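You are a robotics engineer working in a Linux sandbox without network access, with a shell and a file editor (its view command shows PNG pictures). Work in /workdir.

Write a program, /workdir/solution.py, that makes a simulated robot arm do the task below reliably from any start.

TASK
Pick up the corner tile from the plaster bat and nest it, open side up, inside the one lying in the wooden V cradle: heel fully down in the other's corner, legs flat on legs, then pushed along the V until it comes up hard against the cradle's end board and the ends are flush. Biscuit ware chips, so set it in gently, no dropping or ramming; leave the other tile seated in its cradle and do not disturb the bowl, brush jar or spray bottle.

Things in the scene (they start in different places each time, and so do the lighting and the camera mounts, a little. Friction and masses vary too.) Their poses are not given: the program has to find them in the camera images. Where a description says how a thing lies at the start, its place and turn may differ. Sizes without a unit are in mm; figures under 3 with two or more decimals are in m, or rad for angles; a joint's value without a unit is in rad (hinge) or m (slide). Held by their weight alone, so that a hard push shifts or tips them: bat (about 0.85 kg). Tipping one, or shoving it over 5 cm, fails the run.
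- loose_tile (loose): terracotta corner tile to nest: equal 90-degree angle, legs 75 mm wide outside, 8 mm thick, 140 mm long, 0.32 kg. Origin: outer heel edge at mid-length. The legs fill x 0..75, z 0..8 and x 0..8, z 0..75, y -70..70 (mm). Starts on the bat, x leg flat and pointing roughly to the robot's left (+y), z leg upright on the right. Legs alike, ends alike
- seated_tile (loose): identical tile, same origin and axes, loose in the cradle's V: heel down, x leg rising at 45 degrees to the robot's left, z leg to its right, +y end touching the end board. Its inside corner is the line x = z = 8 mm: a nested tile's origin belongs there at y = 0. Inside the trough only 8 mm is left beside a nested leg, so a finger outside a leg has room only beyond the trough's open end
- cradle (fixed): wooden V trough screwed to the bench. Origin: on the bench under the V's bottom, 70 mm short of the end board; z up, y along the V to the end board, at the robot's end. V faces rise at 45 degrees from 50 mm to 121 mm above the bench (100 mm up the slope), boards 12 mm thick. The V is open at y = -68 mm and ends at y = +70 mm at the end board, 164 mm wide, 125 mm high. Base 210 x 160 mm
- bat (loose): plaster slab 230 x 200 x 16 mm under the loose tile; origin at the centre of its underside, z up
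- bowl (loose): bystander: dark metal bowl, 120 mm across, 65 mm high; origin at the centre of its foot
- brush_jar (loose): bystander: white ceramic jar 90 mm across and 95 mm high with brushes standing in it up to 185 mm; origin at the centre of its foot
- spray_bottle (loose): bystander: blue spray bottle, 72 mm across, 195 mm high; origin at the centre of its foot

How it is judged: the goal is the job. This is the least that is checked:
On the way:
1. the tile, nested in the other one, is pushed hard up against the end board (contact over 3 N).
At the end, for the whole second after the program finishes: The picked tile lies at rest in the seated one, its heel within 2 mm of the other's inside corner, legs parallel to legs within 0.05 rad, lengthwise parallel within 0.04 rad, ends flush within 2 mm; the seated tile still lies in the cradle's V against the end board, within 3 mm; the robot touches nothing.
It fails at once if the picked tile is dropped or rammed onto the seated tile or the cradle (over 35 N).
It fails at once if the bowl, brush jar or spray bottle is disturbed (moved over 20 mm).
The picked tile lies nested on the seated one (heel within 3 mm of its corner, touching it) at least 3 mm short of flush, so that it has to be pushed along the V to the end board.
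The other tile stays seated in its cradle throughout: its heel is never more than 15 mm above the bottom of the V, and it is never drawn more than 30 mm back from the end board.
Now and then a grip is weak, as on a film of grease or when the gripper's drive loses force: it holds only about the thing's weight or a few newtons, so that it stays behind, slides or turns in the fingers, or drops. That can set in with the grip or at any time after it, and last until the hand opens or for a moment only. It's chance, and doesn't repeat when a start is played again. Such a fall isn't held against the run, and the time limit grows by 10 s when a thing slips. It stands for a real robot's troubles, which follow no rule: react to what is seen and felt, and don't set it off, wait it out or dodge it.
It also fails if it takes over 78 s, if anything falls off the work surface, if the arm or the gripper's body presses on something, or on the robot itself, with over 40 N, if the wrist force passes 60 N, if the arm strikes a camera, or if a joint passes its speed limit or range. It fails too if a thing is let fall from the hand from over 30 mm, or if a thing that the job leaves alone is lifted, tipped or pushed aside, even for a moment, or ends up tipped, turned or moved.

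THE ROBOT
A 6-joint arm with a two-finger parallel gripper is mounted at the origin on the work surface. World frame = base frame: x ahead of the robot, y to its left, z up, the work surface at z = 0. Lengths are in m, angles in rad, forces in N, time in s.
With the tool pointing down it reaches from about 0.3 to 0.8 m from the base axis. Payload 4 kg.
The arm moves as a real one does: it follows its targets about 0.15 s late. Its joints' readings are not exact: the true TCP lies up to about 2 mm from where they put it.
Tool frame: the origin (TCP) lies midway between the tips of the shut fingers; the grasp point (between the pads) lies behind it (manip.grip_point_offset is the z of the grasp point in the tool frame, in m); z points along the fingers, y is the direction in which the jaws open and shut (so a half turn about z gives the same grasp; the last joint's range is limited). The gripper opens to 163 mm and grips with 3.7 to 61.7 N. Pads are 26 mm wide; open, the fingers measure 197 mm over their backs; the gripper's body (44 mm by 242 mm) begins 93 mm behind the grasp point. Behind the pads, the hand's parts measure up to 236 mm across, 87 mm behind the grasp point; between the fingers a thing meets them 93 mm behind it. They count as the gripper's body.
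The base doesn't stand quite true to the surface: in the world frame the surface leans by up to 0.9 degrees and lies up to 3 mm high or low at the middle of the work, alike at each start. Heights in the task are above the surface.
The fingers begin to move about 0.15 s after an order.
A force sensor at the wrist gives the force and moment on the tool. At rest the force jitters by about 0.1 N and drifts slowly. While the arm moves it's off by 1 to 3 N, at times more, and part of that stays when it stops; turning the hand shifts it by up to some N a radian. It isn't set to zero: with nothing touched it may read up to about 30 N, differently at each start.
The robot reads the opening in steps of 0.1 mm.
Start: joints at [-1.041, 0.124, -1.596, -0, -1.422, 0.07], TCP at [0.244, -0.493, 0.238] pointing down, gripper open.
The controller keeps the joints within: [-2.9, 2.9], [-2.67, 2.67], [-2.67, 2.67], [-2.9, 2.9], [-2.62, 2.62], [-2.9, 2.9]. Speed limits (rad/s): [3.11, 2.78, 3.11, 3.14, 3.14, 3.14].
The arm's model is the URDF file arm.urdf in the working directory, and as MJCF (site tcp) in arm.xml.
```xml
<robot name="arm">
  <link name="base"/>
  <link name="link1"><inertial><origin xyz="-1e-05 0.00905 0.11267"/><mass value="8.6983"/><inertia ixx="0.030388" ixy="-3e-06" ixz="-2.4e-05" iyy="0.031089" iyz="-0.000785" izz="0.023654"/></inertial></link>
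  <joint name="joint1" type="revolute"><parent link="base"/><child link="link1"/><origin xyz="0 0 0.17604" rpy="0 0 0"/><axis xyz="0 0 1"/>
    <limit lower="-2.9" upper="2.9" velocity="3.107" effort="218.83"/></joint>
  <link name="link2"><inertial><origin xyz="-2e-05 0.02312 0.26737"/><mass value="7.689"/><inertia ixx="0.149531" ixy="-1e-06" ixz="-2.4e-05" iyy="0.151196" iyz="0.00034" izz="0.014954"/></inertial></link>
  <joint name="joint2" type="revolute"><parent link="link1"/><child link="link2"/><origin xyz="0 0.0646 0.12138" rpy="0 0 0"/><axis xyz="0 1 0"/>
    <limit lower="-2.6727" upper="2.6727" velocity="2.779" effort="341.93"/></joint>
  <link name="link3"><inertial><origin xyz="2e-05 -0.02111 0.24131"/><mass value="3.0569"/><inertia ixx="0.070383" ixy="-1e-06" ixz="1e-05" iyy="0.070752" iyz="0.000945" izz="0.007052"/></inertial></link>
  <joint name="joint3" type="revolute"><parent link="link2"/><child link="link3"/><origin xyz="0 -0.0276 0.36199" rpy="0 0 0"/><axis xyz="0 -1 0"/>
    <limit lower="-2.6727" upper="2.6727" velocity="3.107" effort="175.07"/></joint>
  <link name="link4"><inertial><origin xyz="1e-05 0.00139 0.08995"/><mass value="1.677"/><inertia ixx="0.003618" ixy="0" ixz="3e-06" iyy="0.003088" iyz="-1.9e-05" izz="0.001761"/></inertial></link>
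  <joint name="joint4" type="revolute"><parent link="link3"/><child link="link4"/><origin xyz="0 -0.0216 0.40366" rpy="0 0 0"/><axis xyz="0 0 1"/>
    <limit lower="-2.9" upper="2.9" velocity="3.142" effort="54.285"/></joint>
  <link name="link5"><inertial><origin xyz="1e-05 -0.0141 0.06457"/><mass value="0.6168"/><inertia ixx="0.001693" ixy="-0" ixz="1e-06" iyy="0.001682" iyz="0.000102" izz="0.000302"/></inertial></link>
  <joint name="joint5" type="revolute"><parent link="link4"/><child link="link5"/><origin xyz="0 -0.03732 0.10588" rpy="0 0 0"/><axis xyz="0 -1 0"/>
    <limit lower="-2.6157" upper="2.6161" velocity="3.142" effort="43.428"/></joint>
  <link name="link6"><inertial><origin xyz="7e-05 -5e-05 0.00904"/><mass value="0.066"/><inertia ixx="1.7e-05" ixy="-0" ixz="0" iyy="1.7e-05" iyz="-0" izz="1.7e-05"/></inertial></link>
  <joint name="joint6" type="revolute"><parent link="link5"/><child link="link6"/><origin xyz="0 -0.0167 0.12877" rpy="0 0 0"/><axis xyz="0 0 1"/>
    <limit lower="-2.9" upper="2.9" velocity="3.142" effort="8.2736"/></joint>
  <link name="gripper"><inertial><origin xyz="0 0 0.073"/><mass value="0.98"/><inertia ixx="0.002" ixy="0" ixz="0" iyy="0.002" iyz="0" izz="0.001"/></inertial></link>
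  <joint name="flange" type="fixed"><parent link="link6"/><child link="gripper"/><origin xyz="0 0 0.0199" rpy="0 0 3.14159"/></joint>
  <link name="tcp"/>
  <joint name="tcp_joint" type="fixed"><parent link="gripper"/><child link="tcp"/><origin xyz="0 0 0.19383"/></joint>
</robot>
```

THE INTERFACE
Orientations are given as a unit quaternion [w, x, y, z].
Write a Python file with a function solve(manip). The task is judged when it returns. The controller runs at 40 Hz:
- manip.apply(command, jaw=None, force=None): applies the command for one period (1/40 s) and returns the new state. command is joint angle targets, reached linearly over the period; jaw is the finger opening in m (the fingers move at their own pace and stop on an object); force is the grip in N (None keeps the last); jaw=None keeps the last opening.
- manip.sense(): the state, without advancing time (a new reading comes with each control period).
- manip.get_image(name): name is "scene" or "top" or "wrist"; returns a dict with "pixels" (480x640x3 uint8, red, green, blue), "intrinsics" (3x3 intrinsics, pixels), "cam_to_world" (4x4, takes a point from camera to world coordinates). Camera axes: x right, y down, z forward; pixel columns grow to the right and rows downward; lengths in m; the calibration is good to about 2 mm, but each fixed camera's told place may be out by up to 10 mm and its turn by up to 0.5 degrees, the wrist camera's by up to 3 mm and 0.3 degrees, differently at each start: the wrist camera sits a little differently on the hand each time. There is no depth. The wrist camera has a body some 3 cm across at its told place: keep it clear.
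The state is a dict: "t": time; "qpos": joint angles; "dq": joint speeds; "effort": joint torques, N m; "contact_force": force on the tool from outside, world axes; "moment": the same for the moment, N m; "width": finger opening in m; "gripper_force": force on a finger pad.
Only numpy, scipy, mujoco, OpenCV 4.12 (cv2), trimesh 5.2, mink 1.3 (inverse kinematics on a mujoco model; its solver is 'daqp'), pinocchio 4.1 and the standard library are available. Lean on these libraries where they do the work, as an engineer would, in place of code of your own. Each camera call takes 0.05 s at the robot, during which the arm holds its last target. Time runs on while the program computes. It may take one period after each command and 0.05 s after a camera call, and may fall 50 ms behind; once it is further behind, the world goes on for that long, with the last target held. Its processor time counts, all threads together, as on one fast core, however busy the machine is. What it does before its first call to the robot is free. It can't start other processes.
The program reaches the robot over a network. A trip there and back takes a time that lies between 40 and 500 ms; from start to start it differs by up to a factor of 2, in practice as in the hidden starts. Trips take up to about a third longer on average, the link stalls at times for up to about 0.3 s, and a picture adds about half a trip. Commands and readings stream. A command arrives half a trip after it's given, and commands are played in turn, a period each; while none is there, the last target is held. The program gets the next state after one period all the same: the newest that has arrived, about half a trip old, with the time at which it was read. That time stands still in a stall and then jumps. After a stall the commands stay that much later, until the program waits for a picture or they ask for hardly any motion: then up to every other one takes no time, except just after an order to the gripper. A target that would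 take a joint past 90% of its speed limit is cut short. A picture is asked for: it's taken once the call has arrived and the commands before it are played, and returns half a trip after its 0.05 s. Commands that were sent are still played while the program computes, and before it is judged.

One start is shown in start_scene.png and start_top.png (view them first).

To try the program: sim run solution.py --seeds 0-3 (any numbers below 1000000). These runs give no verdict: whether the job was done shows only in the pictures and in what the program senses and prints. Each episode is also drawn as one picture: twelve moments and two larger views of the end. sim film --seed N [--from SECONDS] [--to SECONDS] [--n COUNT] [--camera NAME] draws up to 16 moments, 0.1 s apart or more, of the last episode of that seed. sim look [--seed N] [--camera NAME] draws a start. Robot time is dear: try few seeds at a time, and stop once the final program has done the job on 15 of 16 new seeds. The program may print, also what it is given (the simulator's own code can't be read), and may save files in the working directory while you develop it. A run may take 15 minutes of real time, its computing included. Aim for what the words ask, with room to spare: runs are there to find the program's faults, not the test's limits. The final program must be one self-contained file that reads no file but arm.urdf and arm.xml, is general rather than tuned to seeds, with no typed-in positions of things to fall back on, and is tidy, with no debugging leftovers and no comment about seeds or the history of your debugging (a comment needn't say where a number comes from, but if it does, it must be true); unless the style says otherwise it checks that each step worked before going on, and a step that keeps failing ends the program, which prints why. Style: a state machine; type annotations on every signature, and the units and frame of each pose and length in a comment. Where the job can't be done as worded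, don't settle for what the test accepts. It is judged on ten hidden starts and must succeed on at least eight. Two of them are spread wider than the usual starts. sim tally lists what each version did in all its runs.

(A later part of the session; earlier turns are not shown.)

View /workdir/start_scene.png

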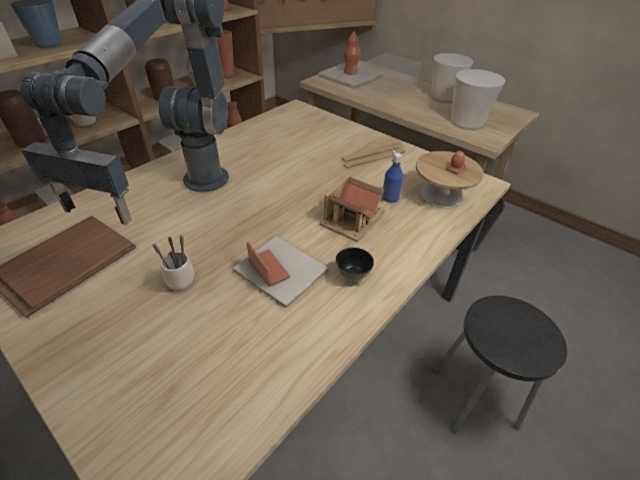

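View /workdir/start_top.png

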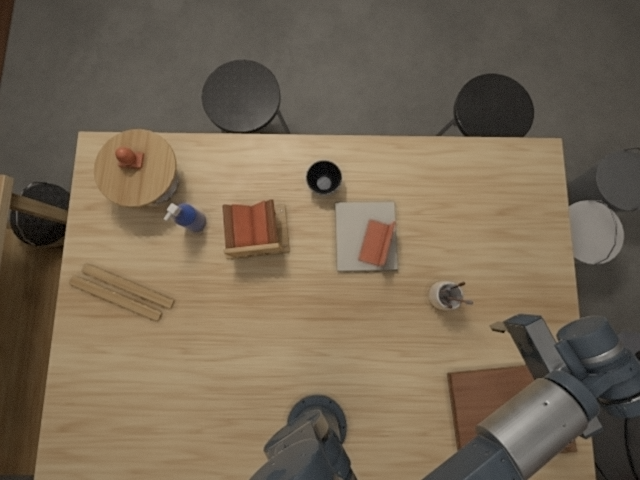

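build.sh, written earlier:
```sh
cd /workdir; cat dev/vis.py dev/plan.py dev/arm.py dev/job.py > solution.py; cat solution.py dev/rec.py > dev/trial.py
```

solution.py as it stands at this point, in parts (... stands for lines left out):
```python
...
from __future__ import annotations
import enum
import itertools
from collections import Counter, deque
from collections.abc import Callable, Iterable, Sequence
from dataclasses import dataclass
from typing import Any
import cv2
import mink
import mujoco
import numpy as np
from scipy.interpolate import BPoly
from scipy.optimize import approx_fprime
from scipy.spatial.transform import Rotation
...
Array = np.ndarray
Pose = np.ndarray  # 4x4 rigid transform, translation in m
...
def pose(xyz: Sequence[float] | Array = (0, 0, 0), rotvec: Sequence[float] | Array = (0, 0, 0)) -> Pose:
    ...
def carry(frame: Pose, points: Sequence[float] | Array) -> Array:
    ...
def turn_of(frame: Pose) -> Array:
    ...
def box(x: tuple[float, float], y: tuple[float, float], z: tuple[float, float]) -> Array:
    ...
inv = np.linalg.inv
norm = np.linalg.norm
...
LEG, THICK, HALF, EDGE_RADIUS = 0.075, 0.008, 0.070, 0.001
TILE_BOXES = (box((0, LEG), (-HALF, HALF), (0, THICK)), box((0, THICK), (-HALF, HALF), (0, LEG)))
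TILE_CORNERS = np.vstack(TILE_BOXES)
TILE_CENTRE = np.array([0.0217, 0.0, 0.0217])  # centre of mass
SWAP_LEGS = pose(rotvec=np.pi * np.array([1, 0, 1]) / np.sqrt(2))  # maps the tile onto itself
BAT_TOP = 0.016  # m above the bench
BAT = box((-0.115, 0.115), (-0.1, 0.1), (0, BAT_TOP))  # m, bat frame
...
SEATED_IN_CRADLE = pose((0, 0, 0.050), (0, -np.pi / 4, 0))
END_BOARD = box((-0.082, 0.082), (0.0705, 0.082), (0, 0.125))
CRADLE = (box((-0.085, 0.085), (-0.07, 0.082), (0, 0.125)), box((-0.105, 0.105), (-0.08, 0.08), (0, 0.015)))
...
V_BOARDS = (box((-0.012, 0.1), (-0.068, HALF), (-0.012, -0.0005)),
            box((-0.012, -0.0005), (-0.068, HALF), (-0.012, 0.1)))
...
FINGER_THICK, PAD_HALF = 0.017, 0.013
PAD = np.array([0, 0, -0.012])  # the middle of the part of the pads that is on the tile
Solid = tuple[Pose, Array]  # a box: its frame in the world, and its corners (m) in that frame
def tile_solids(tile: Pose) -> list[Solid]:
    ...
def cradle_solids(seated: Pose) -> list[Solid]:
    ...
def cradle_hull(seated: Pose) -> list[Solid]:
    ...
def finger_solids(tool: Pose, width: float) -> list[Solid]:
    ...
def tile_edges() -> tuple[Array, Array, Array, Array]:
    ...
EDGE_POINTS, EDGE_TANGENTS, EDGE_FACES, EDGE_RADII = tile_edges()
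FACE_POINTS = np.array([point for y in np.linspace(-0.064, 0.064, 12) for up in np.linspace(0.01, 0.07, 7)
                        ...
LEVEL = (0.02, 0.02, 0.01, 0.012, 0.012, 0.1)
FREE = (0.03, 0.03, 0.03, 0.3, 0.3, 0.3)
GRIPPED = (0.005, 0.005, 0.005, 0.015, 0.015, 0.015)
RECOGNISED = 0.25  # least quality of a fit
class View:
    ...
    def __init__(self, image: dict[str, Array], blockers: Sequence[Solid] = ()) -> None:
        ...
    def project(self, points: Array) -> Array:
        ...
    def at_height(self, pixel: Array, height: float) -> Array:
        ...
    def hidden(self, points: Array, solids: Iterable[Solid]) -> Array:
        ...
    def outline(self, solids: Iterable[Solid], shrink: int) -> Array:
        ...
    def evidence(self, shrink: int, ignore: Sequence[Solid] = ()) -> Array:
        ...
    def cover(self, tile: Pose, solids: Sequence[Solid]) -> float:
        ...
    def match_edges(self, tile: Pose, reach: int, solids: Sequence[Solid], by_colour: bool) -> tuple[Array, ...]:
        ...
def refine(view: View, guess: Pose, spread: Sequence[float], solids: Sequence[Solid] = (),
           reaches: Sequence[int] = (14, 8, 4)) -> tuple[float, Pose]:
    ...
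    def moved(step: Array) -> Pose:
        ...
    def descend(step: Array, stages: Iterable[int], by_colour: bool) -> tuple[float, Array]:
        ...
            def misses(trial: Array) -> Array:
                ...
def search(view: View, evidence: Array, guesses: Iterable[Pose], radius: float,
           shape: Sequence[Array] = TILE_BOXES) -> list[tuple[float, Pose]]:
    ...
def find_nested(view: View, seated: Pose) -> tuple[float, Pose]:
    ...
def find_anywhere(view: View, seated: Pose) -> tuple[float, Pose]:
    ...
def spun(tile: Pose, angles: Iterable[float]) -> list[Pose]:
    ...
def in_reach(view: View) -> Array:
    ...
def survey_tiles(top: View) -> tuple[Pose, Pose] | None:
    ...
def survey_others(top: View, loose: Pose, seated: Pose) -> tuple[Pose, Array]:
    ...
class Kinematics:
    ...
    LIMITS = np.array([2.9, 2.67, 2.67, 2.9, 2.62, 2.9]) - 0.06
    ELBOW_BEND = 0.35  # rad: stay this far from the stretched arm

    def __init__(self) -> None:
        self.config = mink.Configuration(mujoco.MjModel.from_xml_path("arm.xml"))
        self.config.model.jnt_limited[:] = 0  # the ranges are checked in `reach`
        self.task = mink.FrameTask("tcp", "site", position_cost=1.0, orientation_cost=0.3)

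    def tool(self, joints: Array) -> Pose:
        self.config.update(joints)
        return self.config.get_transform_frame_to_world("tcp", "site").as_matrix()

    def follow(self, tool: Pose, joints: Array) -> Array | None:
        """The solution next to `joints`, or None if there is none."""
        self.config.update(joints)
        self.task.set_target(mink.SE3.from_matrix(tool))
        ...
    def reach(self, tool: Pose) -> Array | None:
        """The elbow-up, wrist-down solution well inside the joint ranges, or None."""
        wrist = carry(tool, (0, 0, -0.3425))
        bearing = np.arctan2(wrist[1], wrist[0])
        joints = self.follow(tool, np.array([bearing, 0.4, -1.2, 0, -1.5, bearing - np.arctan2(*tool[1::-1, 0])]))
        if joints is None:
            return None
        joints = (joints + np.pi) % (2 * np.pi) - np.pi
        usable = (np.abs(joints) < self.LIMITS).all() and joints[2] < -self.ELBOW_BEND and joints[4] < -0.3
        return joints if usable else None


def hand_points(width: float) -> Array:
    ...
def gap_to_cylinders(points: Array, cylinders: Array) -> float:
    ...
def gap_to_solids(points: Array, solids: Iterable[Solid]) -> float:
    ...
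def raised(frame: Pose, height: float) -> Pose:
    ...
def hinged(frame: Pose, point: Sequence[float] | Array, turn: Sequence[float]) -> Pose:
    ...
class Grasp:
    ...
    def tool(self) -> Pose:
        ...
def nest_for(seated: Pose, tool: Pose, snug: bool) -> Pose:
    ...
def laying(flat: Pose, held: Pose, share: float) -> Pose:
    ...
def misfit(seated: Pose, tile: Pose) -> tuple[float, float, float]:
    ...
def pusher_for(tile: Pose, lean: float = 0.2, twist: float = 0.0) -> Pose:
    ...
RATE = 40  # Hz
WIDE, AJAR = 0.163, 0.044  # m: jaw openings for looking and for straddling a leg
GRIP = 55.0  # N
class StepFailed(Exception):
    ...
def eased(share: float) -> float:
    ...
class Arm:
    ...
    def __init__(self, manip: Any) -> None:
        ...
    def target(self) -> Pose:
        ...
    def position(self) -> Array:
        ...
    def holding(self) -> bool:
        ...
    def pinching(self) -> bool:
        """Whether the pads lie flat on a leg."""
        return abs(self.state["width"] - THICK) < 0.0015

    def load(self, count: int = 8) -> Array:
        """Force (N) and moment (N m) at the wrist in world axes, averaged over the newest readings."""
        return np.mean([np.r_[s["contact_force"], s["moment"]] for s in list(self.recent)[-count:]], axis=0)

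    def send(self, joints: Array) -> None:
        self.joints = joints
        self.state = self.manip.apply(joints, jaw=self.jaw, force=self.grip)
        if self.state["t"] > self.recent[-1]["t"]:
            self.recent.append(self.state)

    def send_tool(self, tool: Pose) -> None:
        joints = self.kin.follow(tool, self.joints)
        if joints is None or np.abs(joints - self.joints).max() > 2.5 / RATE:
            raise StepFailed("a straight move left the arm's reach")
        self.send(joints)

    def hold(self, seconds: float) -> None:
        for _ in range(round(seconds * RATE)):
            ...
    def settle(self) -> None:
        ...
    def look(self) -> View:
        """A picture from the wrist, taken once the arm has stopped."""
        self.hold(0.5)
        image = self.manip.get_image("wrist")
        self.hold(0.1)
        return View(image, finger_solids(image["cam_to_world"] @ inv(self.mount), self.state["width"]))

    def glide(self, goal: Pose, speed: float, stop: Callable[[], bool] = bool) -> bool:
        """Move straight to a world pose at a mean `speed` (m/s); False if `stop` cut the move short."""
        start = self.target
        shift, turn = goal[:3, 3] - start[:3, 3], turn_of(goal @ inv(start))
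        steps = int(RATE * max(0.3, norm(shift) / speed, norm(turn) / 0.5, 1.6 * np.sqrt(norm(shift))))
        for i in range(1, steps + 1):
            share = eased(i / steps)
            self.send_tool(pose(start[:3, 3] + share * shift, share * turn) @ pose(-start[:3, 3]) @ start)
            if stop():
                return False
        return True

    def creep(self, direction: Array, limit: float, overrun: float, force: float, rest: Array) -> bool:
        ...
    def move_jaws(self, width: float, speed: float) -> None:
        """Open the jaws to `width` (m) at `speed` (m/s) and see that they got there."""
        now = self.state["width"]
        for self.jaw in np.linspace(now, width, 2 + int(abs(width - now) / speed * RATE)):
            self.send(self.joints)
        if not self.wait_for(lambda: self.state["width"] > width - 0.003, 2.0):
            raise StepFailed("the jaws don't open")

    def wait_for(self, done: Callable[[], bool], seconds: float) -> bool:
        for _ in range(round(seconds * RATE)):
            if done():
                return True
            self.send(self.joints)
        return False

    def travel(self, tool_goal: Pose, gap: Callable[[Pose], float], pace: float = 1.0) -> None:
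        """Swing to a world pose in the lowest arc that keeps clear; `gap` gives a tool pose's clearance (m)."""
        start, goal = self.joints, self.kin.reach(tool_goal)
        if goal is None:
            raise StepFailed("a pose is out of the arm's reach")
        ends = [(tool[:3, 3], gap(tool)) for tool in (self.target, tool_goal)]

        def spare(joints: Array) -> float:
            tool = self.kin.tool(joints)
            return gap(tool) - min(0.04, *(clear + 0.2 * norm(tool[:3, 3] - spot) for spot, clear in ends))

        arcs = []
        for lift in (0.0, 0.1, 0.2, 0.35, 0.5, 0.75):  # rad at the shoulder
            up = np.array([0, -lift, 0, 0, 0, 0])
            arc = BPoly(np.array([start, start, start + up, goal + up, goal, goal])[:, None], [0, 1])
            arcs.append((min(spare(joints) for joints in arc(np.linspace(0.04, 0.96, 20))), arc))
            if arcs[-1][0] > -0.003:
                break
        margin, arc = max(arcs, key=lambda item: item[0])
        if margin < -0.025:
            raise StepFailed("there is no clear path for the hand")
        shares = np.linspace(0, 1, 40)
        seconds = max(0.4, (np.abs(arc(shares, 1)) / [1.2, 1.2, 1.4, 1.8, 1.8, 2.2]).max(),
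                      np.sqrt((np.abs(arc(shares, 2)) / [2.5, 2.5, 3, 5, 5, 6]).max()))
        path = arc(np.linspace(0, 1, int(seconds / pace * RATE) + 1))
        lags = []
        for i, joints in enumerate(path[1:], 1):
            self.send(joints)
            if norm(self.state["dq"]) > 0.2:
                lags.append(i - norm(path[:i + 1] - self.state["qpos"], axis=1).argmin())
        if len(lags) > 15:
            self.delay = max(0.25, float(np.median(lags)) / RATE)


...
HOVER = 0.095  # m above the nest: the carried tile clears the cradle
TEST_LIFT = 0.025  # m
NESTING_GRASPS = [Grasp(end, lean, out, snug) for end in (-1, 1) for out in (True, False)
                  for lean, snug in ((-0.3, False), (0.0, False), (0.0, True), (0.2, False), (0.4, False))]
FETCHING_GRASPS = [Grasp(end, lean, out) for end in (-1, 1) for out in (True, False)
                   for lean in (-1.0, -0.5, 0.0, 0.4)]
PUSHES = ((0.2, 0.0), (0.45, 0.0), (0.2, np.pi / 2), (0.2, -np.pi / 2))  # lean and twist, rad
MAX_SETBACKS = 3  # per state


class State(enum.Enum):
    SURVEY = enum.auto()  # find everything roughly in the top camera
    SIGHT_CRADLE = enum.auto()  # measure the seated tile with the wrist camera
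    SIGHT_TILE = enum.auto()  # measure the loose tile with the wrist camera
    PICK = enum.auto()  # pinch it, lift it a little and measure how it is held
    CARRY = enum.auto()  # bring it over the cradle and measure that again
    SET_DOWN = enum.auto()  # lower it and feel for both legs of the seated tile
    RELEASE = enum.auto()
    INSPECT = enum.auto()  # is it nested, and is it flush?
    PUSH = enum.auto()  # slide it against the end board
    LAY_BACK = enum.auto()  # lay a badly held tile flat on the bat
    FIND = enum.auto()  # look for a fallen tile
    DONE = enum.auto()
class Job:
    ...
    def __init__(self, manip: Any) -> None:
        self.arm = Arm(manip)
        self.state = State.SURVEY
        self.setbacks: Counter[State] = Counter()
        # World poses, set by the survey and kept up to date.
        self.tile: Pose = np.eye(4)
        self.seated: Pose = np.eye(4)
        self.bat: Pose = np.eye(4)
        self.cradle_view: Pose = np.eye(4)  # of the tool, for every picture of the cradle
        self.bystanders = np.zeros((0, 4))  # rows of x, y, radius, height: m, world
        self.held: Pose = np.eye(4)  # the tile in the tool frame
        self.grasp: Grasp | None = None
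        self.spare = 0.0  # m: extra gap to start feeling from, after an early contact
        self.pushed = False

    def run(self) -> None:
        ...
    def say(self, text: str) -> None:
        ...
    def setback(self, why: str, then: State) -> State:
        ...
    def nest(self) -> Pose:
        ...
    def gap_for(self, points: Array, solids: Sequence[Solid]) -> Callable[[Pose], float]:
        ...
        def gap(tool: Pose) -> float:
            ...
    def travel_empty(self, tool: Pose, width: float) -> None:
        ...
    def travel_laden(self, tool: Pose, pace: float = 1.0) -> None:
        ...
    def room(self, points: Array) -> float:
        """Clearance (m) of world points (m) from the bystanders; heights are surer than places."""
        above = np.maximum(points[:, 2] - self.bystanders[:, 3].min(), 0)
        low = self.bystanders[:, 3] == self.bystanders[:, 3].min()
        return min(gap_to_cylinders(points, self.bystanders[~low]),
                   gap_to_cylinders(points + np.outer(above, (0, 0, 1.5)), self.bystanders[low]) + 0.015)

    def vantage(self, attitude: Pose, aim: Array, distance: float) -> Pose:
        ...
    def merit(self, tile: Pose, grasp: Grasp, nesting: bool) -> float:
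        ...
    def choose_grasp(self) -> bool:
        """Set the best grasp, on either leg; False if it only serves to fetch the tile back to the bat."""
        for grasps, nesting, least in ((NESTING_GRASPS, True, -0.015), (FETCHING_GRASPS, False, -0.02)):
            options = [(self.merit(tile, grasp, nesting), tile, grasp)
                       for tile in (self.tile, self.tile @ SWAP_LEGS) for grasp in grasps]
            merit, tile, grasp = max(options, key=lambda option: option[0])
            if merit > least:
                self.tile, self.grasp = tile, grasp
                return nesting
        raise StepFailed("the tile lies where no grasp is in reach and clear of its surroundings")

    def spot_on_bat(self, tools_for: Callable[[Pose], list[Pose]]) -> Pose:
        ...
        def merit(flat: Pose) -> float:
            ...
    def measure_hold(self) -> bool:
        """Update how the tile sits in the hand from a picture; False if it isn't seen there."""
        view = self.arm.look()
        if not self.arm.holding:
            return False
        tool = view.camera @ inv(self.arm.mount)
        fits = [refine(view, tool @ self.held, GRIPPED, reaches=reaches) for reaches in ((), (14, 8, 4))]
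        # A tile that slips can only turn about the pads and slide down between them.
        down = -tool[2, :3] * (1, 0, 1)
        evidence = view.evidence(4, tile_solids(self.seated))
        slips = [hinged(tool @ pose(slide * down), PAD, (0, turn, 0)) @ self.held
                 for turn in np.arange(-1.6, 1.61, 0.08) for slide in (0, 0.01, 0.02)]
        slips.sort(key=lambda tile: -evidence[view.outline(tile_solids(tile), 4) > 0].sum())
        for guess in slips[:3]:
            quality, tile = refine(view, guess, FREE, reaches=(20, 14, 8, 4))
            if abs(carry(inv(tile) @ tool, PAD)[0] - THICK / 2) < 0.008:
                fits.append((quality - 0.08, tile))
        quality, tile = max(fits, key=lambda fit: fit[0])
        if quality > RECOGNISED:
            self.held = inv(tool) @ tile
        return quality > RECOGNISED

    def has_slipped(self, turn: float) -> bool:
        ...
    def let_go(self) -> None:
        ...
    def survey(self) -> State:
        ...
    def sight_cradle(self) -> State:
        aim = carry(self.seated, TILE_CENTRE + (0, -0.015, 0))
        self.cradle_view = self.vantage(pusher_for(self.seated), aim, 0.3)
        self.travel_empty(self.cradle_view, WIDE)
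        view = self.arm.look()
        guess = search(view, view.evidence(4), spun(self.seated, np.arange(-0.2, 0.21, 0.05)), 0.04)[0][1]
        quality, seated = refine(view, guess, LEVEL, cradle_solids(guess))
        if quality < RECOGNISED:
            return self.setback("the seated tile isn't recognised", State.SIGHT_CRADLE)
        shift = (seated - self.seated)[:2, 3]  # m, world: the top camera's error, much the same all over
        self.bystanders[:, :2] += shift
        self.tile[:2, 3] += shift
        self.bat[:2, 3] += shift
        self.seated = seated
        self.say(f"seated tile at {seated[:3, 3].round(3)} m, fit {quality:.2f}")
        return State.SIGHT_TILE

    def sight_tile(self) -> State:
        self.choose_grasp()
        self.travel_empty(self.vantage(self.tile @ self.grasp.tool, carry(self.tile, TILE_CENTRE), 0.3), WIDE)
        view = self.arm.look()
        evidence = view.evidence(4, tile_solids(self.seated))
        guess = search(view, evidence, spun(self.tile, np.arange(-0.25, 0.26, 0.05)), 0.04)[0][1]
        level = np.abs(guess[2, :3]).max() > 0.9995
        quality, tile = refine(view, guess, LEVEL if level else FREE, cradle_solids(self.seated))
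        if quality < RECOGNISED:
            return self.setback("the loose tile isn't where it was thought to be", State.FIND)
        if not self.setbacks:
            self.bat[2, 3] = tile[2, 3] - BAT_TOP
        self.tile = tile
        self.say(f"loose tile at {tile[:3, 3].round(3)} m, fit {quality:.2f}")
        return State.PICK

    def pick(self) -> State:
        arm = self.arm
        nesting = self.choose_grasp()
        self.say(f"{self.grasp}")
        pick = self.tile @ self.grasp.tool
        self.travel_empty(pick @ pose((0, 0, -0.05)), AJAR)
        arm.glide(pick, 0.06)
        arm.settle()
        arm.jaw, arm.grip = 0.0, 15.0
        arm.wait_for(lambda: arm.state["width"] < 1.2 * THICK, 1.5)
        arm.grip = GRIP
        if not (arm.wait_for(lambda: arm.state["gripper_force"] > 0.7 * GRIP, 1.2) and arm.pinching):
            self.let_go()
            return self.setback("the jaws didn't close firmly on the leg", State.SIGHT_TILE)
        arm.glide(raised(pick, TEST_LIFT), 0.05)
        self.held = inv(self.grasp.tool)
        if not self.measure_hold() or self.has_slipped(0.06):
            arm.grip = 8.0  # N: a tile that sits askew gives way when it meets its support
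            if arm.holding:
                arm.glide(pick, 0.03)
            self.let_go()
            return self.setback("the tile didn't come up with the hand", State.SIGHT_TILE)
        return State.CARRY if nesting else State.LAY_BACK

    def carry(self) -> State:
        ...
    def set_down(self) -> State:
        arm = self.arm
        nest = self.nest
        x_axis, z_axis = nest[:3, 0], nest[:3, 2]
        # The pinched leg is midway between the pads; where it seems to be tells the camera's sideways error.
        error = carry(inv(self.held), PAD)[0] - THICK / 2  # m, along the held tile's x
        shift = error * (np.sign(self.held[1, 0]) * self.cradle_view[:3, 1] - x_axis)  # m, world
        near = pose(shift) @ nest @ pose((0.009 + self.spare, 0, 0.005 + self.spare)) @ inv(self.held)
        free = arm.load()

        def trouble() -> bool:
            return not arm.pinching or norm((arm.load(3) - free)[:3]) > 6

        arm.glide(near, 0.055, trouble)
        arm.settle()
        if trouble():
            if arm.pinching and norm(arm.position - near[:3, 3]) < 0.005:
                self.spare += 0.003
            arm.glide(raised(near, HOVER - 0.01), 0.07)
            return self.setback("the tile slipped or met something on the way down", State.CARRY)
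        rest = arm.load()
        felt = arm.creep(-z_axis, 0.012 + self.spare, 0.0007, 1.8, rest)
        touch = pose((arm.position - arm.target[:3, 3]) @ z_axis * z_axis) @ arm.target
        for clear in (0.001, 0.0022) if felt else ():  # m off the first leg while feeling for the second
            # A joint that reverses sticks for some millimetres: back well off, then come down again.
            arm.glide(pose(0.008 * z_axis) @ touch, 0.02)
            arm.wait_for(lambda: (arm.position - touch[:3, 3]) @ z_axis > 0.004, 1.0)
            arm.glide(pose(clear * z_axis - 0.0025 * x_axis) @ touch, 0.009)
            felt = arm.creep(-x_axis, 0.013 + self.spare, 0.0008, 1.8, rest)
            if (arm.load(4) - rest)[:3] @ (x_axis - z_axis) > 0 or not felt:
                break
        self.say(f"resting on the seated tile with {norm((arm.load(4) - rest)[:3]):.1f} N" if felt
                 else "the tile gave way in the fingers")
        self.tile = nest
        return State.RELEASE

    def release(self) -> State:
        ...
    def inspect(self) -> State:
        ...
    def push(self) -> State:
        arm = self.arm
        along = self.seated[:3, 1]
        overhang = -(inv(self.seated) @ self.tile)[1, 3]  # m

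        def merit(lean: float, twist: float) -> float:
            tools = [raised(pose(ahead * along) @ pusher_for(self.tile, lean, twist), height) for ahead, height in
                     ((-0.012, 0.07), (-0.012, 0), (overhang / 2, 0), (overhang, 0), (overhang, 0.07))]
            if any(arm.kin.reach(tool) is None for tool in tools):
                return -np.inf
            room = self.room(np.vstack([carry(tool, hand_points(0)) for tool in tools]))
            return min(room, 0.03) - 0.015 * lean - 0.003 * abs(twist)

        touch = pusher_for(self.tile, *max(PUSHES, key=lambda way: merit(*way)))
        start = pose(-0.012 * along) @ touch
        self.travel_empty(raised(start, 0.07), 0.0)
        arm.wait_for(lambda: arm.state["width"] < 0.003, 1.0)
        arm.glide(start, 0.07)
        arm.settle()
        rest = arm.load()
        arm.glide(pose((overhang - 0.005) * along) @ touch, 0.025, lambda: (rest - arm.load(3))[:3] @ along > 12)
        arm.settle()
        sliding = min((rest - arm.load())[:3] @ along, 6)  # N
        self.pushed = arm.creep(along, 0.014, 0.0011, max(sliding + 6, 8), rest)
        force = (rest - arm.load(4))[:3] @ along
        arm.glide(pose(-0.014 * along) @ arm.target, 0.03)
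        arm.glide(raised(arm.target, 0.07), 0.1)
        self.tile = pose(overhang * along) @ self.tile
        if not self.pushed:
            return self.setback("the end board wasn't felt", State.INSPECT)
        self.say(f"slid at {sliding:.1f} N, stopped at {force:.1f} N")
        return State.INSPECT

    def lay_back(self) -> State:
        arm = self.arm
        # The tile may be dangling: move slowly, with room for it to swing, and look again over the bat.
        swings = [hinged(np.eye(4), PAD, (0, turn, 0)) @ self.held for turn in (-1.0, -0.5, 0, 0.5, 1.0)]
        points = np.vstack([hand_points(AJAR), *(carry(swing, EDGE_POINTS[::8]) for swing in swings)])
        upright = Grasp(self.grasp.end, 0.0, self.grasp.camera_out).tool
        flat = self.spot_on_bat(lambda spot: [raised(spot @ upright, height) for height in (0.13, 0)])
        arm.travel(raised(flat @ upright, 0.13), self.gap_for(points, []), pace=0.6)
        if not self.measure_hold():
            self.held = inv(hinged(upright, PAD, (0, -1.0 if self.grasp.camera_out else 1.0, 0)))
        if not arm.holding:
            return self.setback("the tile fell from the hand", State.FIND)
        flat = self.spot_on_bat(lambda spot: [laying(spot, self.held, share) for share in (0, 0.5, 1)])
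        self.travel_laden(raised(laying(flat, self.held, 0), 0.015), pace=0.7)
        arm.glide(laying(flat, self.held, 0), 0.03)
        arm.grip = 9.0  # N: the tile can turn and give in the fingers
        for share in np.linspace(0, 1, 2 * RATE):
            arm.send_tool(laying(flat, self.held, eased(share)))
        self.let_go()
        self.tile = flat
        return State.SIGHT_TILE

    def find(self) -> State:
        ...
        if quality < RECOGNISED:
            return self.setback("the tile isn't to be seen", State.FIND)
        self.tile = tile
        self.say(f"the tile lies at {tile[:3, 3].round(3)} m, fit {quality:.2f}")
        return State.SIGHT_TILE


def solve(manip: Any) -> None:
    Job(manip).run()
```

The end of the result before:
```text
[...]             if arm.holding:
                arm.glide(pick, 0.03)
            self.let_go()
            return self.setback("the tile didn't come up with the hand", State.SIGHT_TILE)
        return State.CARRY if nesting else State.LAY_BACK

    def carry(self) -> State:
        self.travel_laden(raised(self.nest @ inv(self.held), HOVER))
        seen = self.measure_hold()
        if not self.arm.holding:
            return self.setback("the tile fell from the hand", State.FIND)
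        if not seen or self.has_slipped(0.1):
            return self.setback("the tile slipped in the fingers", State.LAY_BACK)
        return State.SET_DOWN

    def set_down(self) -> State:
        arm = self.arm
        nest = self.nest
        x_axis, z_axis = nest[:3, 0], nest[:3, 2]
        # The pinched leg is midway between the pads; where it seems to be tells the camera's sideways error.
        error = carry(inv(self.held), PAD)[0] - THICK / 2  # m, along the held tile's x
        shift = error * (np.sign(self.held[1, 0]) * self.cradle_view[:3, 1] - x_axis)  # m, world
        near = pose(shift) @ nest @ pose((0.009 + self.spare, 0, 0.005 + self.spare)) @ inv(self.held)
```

```bash
cd /workdir; python - <<'E'
import re
for f in ('vis','plan','arm','job'):
    s=open(f'dev/{f}.py').read()
    s=re.sub(r"\bcarry\((?!self\))","mapped(",s)
    if f=='arm':
        s=s.replace('''stop: Callable[[], bool] = bool) -> bool:
        """Move straight to a world pose at a mean `speed` (m/s); False if `stop` cut the move short."""''','''stop: Callable[[], bool] | None = None) -> None:
        """Move straight to a world pose at a mean `speed` (m/s), unless `stop` cuts the move short."""''')
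        s=s.replace("            if stop():\n                return False\n        return True\n","            if stop is not None and stop():\n                return\n")
        s=s.replace("        for self.jaw in np.linspace(now, width, 2 + int(abs(width - now) / speed * RATE)):\n","        for jaw in np.linspace(now, width, 2 + int(abs(width - now) / speed * RATE)):\n            self.jaw = float(jaw)\n")
        s=s.replace("    def wait_for(self, done: Callable[[], bool], seconds: float) -> bool:\n",'    def wait_for(self, done: Callable[[], bool], seconds: float) -> bool:\n        """Hold until `done`; False if that takes longer than `seconds`."""\n')
        s=s.replace("    def send(self, joints: Array) -> None:\n",'    def send(self, joints: Array) -> None:\n        """Ask for joint angles (rad) for one period."""\n').replace("    def send_tool(self, tool: Pose) -> None:\n",'    def send_tool(self, tool: Pose) -> None:\n        """Ask for a nearby world pose of the tool for one period."""\n')
        s=s.replace("        ends = [(tool[:3, 3]","        # The path may be tight only near its ends, and only as tight as they are.\n        ends = [(tool[:3, 3]")
    if f=='job':
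        s=s.replace('''"""Set the best grasp, on either leg; False if it only serves to fetch the tile back to the bat."""
''','''"""Set the best grasp, on either leg: one that nests the tile, or else one that fetches it to the bat."""
''').replace("""                self.tile, self.grasp = tile, grasp
                return nesting
        raise StepFailed("the tile lies where no grasp is in reach and clear of its surroundings")
""","""                self.tile, self.grasp, self.nesting = tile, grasp, nesting
                return True
        return False
""").replace("        self.choose_grasp()\n","""        if not self.choose_grasp():
            return self.setback(NO_GRASP, State.FIND)
""").replace("        nesting = self.choose_grasp()\n","""        if not self.choose_grasp():
            return self.setback(NO_GRASP, State.FIND)
""").replace("State.CARRY if nesting","State.CARRY if self.nesting").replace("        self.grasp: Grasp | None = None\n","        self.grasp = NESTING_GRASPS[0]\n        self.nesting = True  # False if the grasp only serves to fetch the tile back to the bat\n")
        s=s.replace("MAX_SETBACKS = 3  # per state\n",'MAX_SETBACKS = 3  # per state\nNO_GRASP = "no grasp on the tile is in reach and clear of its surroundings"\n')
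        s=s.replace("        self.let_go()\n        return State.INSPECT","        self.let_go()\n        self.pushed = False\n        return State.INSPECT")
        s=s.replace("        nest = self.nest\n","        nest = self.nest  # world, like the other poses and directions here\n")
        s=s.replace("        pick = self.tile @ self.grasp.tool\n","        pick = self.tile @ self.grasp.tool  # world\n").replace("        along = self.seated[:3, 1]\n","        along = self.seated[:3, 1]  # world, towards the end board; the tool poses here are world poses\n")
        s=s.replace("TILE_CENTRE + (0, -0.015, 0))\n","TILE_CENTRE + (0, -0.015, 0))  # m, world\n")
        s=s.replace("# A tile that slips can only turn about the pads and slide down between them.","# A tile that slips mostly turns about the pads and slides down between them.")
        s=s.replace("        tool = view.camera @ inv(self.arm.mount)\n        fits","        tool = view.camera @ inv(self.arm.mount)  # world, like the fits\n        fits")
        s=s.replace("self.grasp.camera_out).tool\n","self.grasp.camera_out).tool  # tile frame\n").replace("(0.13, 0)])\n","(0.13, 0)])  # world\n")
        s=s.replace('''"""Clearance (m) of world points (m) from the bystanders; heights are surer than places."""
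        above''','''"""Clearance (m) of world points (m) from the bystanders.

        The bowl counts as further off than it is: the hand passes over it, and heights are surer than places.
        """
        above''')
        s=s.replace("def solve(manip: Any) -> None:\n",'def solve(manip: Any) -> None:\n    """Do the job, printing what each step found and, if it can\'t be finished, why."""\n')
    if f=='plan':
        s=s.replace("    def tool(self, joints: Array) -> Pose:\n",'    def tool(self, joints: Array) -> Pose:\n        """World pose of the tool at joint angles (rad)."""\n').replace("(0, 0, -0.3425))\n","(0, 0, -0.3425))  # m, world\n")
    open(f'dev/{f}.py','w').write(s)
E
sed -i 's/\bcarry(/mapped(/g' dev/draw.py dev/fake.py; sh dev/build.sh; awk 'length>120{print FILENAME": "FNR}' solution.py; sed -n '/def set_down/,$p' solution.py
sim run dev/trial.py --seeds 4;  sim run dev/trial.py --seeds 13
(cat dev/trial.py; echo "NESTING_GRASPS=[g for g in NESTING_GRASPS if g.end>0 and not g.camera_out]; PUSHES=PUSHES[2:]") > dev/forced.py; sim run dev/forced.py --seeds 24
```

```text
    def set_down(self) -> State:
        arm = self.arm
        nest = self.nest  # world, like the other poses and directions here
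        x_axis, z_axis = nest[:3, 0], nest[:3, 2]
        # The pinched leg is midway between the pads; where it seems to be tells the camera's sideways error.
        error = mapped(inv(self.held), PAD)[0] - THICK / 2  # m, along the held tile's x
        shift = error * (np.sign(self.held[1, 0]) * self.cradle_view[:3, 1] - x_axis)  # m, world
        near = pose(shift) @ nest @ pose((0.009 + self.spare, 0, 0.005 + self.spare)) @ inv(self.held)
        free = arm.load()

        def trouble() -> bool:
            return not arm.pinching or norm((arm.load(3) - free)[:3]) > 6

        arm.glide(near, 0.055, trouble)
        arm.settle()
        if trouble():
            if arm.pinching and norm(arm.position - near[:3, 3]) < 0.005:
                self.spare += 0.003
            arm.glide(raised(near, HOVER - 0.01), 0.07)
            return self.setback("the tile slipped or met something on the way down", State.CARRY)
        rest = arm.load()
        felt = arm.creep(-z_axis, 0.012 + self.spare, 0.0007, 1.8, rest)
        touch = pose((arm.position - arm.target[:3, 3]) @ z_axis * z_axis) @ arm.target
        for clear in (0.001, 0.0022) if felt else ():  # m off the first leg while feeling for the second
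            # A joint that reverses sticks for some millimetres: back well off, then come down again.
            arm.glide(pose(0.008 * z_axis) @ touch, 0.02)
            arm.wait_for(lambda: (arm.position - touch[:3, 3]) @ z_axis > 0.004, 1.0)
            arm.glide(pose(clear * z_axis - 0.0025 * x_axis) @ touch, 0.009)
            felt = arm.creep(-x_axis, 0.013 + self.spare, 0.0008, 1.8, rest)
            if (arm.load(4) - rest)[:3] @ (x_axis - z_axis) > 0 or not felt:
                break
        self.say(f"resting on the seated tile with {norm((arm.load(4) - rest)[:3]):.1f} N" if felt
                 else "the tile gave way in the fingers")
        self.tile = nest
        return State.RELEASE

    def release(self) -> State:
        self.let_go()
        self.pushed = False
        return State.INSPECT

    def inspect(self) -> State:
        self.travel_empty(self.cradle_view, WIDE)
        quality, tile = find_nested(self.arm.look(), self.seated)
        lift, overhang, skew = misfit(self.seated, tile)  # m, m, rad
        self.say(f"heel {1000 * lift:.1f} mm from the corner, {1000 * overhang:.1f} mm short of flush, "
                 f"{skew:.3f} rad askew, fit {quality:.2f}")
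        if quality < RECOGNISED or lift > 0.004 or skew > 0.04:
            return self.setback("the tile isn't nested", State.FIND)
        self.tile = self.seated @ pose((THICK, -overhang, THICK))
        if not self.pushed:
            return State.PUSH
        if overhang > 0.0012 or lift > 0.0022:
            return self.setback("the tile isn't fully home", State.PUSH)
        self.say("the tile is nested and flush")
        return State.DONE

    def push(self) -> State:
        arm = self.arm
        along = self.seated[:3, 1]  # world, towards the end board; the tool poses here are world poses
        overhang = -(inv(self.seated) @ self.tile)[1, 3]  # m

        def merit(lean: float, twist: float) -> float:
            tools = [raised(pose(ahead * along) @ pusher_for(self.tile, lean, twist), height) for ahead, height in
                     ((-0.012, 0.07), (-0.012, 0), (overhang / 2, 0), (overhang, 0), (overhang, 0.07))]
            if any(arm.kin.reach(tool) is None for tool in tools):
                return -np.inf
            room = self.room(np.vstack([mapped(tool, hand_points(0)) for tool in tools]))
            return min(room, 0.03) - 0.015 * lean - 0.003 * abs(twist)

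        touch = pusher_for(self.tile, *max(PUSHES, key=lambda way: merit(*way)))
        start = pose(-0.012 * along) @ touch
        self.travel_empty(raised(start, 0.07), 0.0)
        arm.wait_for(lambda: arm.state["width"] < 0.003, 1.0)
        arm.glide(start, 0.07)
        arm.settle()
        rest = arm.load()
        arm.glide(pose((overhang - 0.005) * along) @ touch, 0.025, lambda: (rest - arm.load(3))[:3] @ along > 12)
        arm.settle()
        sliding = min((rest - arm.load())[:3] @ along, 6)  # N
        self.pushed = arm.creep(along, 0.014, 0.0011, max(sliding + 6, 8), rest)
        force = (rest - arm.load(4))[:3] @ along
        arm.glide(pose(-0.014 * along) @ arm.target, 0.03)
        arm.glide(raised(arm.target, 0.07), 0.1)
        self.tile = pose(overhang * along) @ self.tile
        if not self.pushed:
            return self.setback("the end board wasn't felt", State.INSPECT)
        self.say(f"slid at {sliding:.1f} N, stopped at {force:.1f} N")
        return State.INSPECT

    def lay_back(self) -> State:
        arm = self.arm
        # The tile may be dangling: move slowly, with room for it to swing, and look again over the bat.
        swings = [hinged(np.eye(4), PAD, (0, turn, 0)) @ self.held for turn in (-1.0, -0.5, 0, 0.5, 1.0)]
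        points = np.vstack([hand_points(AJAR), *(mapped(swing, EDGE_POINTS[::8]) for swing in swings)])
        upright = Grasp(self.grasp.end, 0.0, self.grasp.camera_out).tool  # tile frame
        flat = self.spot_on_bat(lambda spot: [raised(spot @ upright, height) for height in (0.13, 0)])  # world
        arm.travel(raised(flat @ upright, 0.13), self.gap_for(points, []), pace=0.6)
        if not self.measure_hold():
            self.held = inv(hinged(upright, PAD, (0, -1.0 if self.grasp.camera_out else 1.0, 0)))
        if not arm.holding:
            return self.setback("the tile fell from the hand", State.FIND)
        flat = self.spot_on_bat(lambda spot: [laying(spot, self.held, share) for share in (0, 0.5, 1)])
        self.travel_laden(raised(laying(flat, self.held, 0), 0.015), pace=0.7)
        arm.glide(laying(flat, self.held, 0), 0.03)
        arm.grip = 9.0  # N: the tile can turn and give in the fingers
        for share in np.linspace(0, 1, 2 * RATE):
            arm.send_tool(laying(flat, self.held, eased(share)))
        self.let_go()
        self.tile = flat
        return State.SIGHT_TILE

    def find(self) -> State:
        arm = self.arm
        aim = (self.bat[:3, 3] + self.seated[:3, 3]) / 2  # m, world
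        aim[:2] += ((0.03, 0), (0.1, 0.1), (0.1, -0.1), (-0.08, 0))[self.setbacks[self.state]]
        self.travel_empty(self.vantage(pose(rotvec=(np.pi, 0, 0)), aim, 0.5), arm.jaw)
        arm.move_jaws(WIDE, 1.0)
        view = arm.look()
        quality, tile = find_anywhere(view, self.seated)
        nested_quality, nested = find_nested(view, self.seated)
        lift, _, skew = misfit(self.seated, tile if quality > nested_quality else nested)
        if max(quality, nested_quality) > RECOGNISED and lift < 0.007 and skew < 0.06:
            return State.INSPECT
        if quality < RECOGNISED:
            return self.setback("the tile isn't to be seen", State.FIND)
        self.tile = tile
        self.say(f"the tile lies at {tile[:3, 3].round(3)} m, fit {quality:.2f}")
        return State.SIGHT_TILE


def solve(manip: Any) -> None:
    """Do the job, printing what each step found and, if it can't be finished, why."""
    Job(manip).run()
seed 4: ran (35.48 s, 0.51 s of it while the program computed)
  peaks (forces smoothed over 0.04 s; joint_speed as a share of its limit): {'wrist_N': 13.38, 'joint_speed': 0.51}
  printed:
      3.4 s  SIGHT_CRADLE: seated tile at [0.62  0.107 0.044] m, fit 0.51
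      5.5 s  SIGHT_TILE: loose tile at [ 0.563 -0.253  0.012] m, fit 0.49
      5.5 s  PICK: Grasp(end=-1, lean=0.0, camera_out=True, snug=True)
     19.9 s  SET_DOWN: resting on the seated tile with 7.7 N
     23.9 s  INSPECT: heel 1.0 mm from the corner, 34.1 mm short of flush, 0.007 rad askew, fit 0.57
     32.2 s  PUSH: slid at 2.8 N, stopped at 12.4 N
     33.8 s  INSPECT: heel 0.8 mm from the corner, 0.2 mm short of flush, 0.004 rad askew, fit 0.50
     33.8 s  INSPECT: the tile is nested and flush
    dev/rec/1548872.pkl
seed 4 drawn, picture: /workdir/pics/film_20_4.png
1 run
seed 13: ran (40.11 s, 0.52 s of it while the program computed)
  peaks (forces smoothed over 0.04 s; joint_speed as a share of its limit): {'wrist_N': 12.58, 'joint_speed': 0.39}
  printed:
      3.0 s  SIGHT_CRADLE: seated tile at [ 0.502 -0.1    0.049] m, fit 0.66
      5.3 s  SIGHT_TILE: loose tile at [0.482 0.292 0.014] m, fit 0.57
      5.3 s  PICK: Grasp(end=-1, lean=0.0, camera_out=True, snug=False)
     23.6 s  SET_DOWN: resting on the seated tile with 9.5 N
     28.1 s  INSPECT: heel 0.3 mm from the corner, 38.8 mm short of flush, 0.002 rad askew, fit 0.68
     37.0 s  PUSH: slid at 2.0 N, stopped at 11.1 N
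     38.6 s  INSPECT: heel 0.7 mm from the corner, 0.4 mm short of flush, 0.005 rad askew, fit 0.66
     38.6 s  INSPECT: the tile is nested and flush
    dev/rec/1551450.pkl
seed 13 drawn, picture: /workdir/pics/film_21_13.png
1 run
seed 24: ran (47.03 s, 0.35 s of it while the program computed)
  peaks (forces smoothed over 0.04 s; joint_speed as a share of its limit): {'wrist_N': 13.23, 'joint_speed': 0.7}
  printed:
      2.7 s  SIGHT_CRADLE: seated tile at [ 0.494 -0.248  0.048] m, fit 0.80
      5.2 s  SIGHT_TILE: loose tile at [0.425 0.201 0.011] m, fit 0.51
      5.2 s  PICK: Grasp(end=1, lean=0.0, camera_out=False, snug=False)
     11.0 s  PICK: the jaws didn't close firmly on the leg; going to SIGHT_TILE
     12.5 s  SIGHT_TILE: loose tile at [0.427 0.201 0.015] m, fit 0.52
     12.5 s  PICK: Grasp(end=1, lean=0.0, camera_out=False, snug=False)
     29.0 s  SET_DOWN: resting on the seated tile with 7.1 N
     33.9 s  INSPECT: heel 0.3 mm from the corner, 45.7 mm short of flush, 0.005 rad askew, fit 0.73
     43.4 s  PUSH: slid at 2.8 N, stopped at 12.2 N
     45.6 s  INSPECT: heel 0.8 mm from the corner, 0.3 mm short of flush, 0.005 rad askew, fit 0.75
     45.6 s  INSPECT: the tile is nested and flush
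    dev/rec/1554069.pkl
seed 24 drawn, picture: /workdir/pics/film_22_24.png
1 run
```

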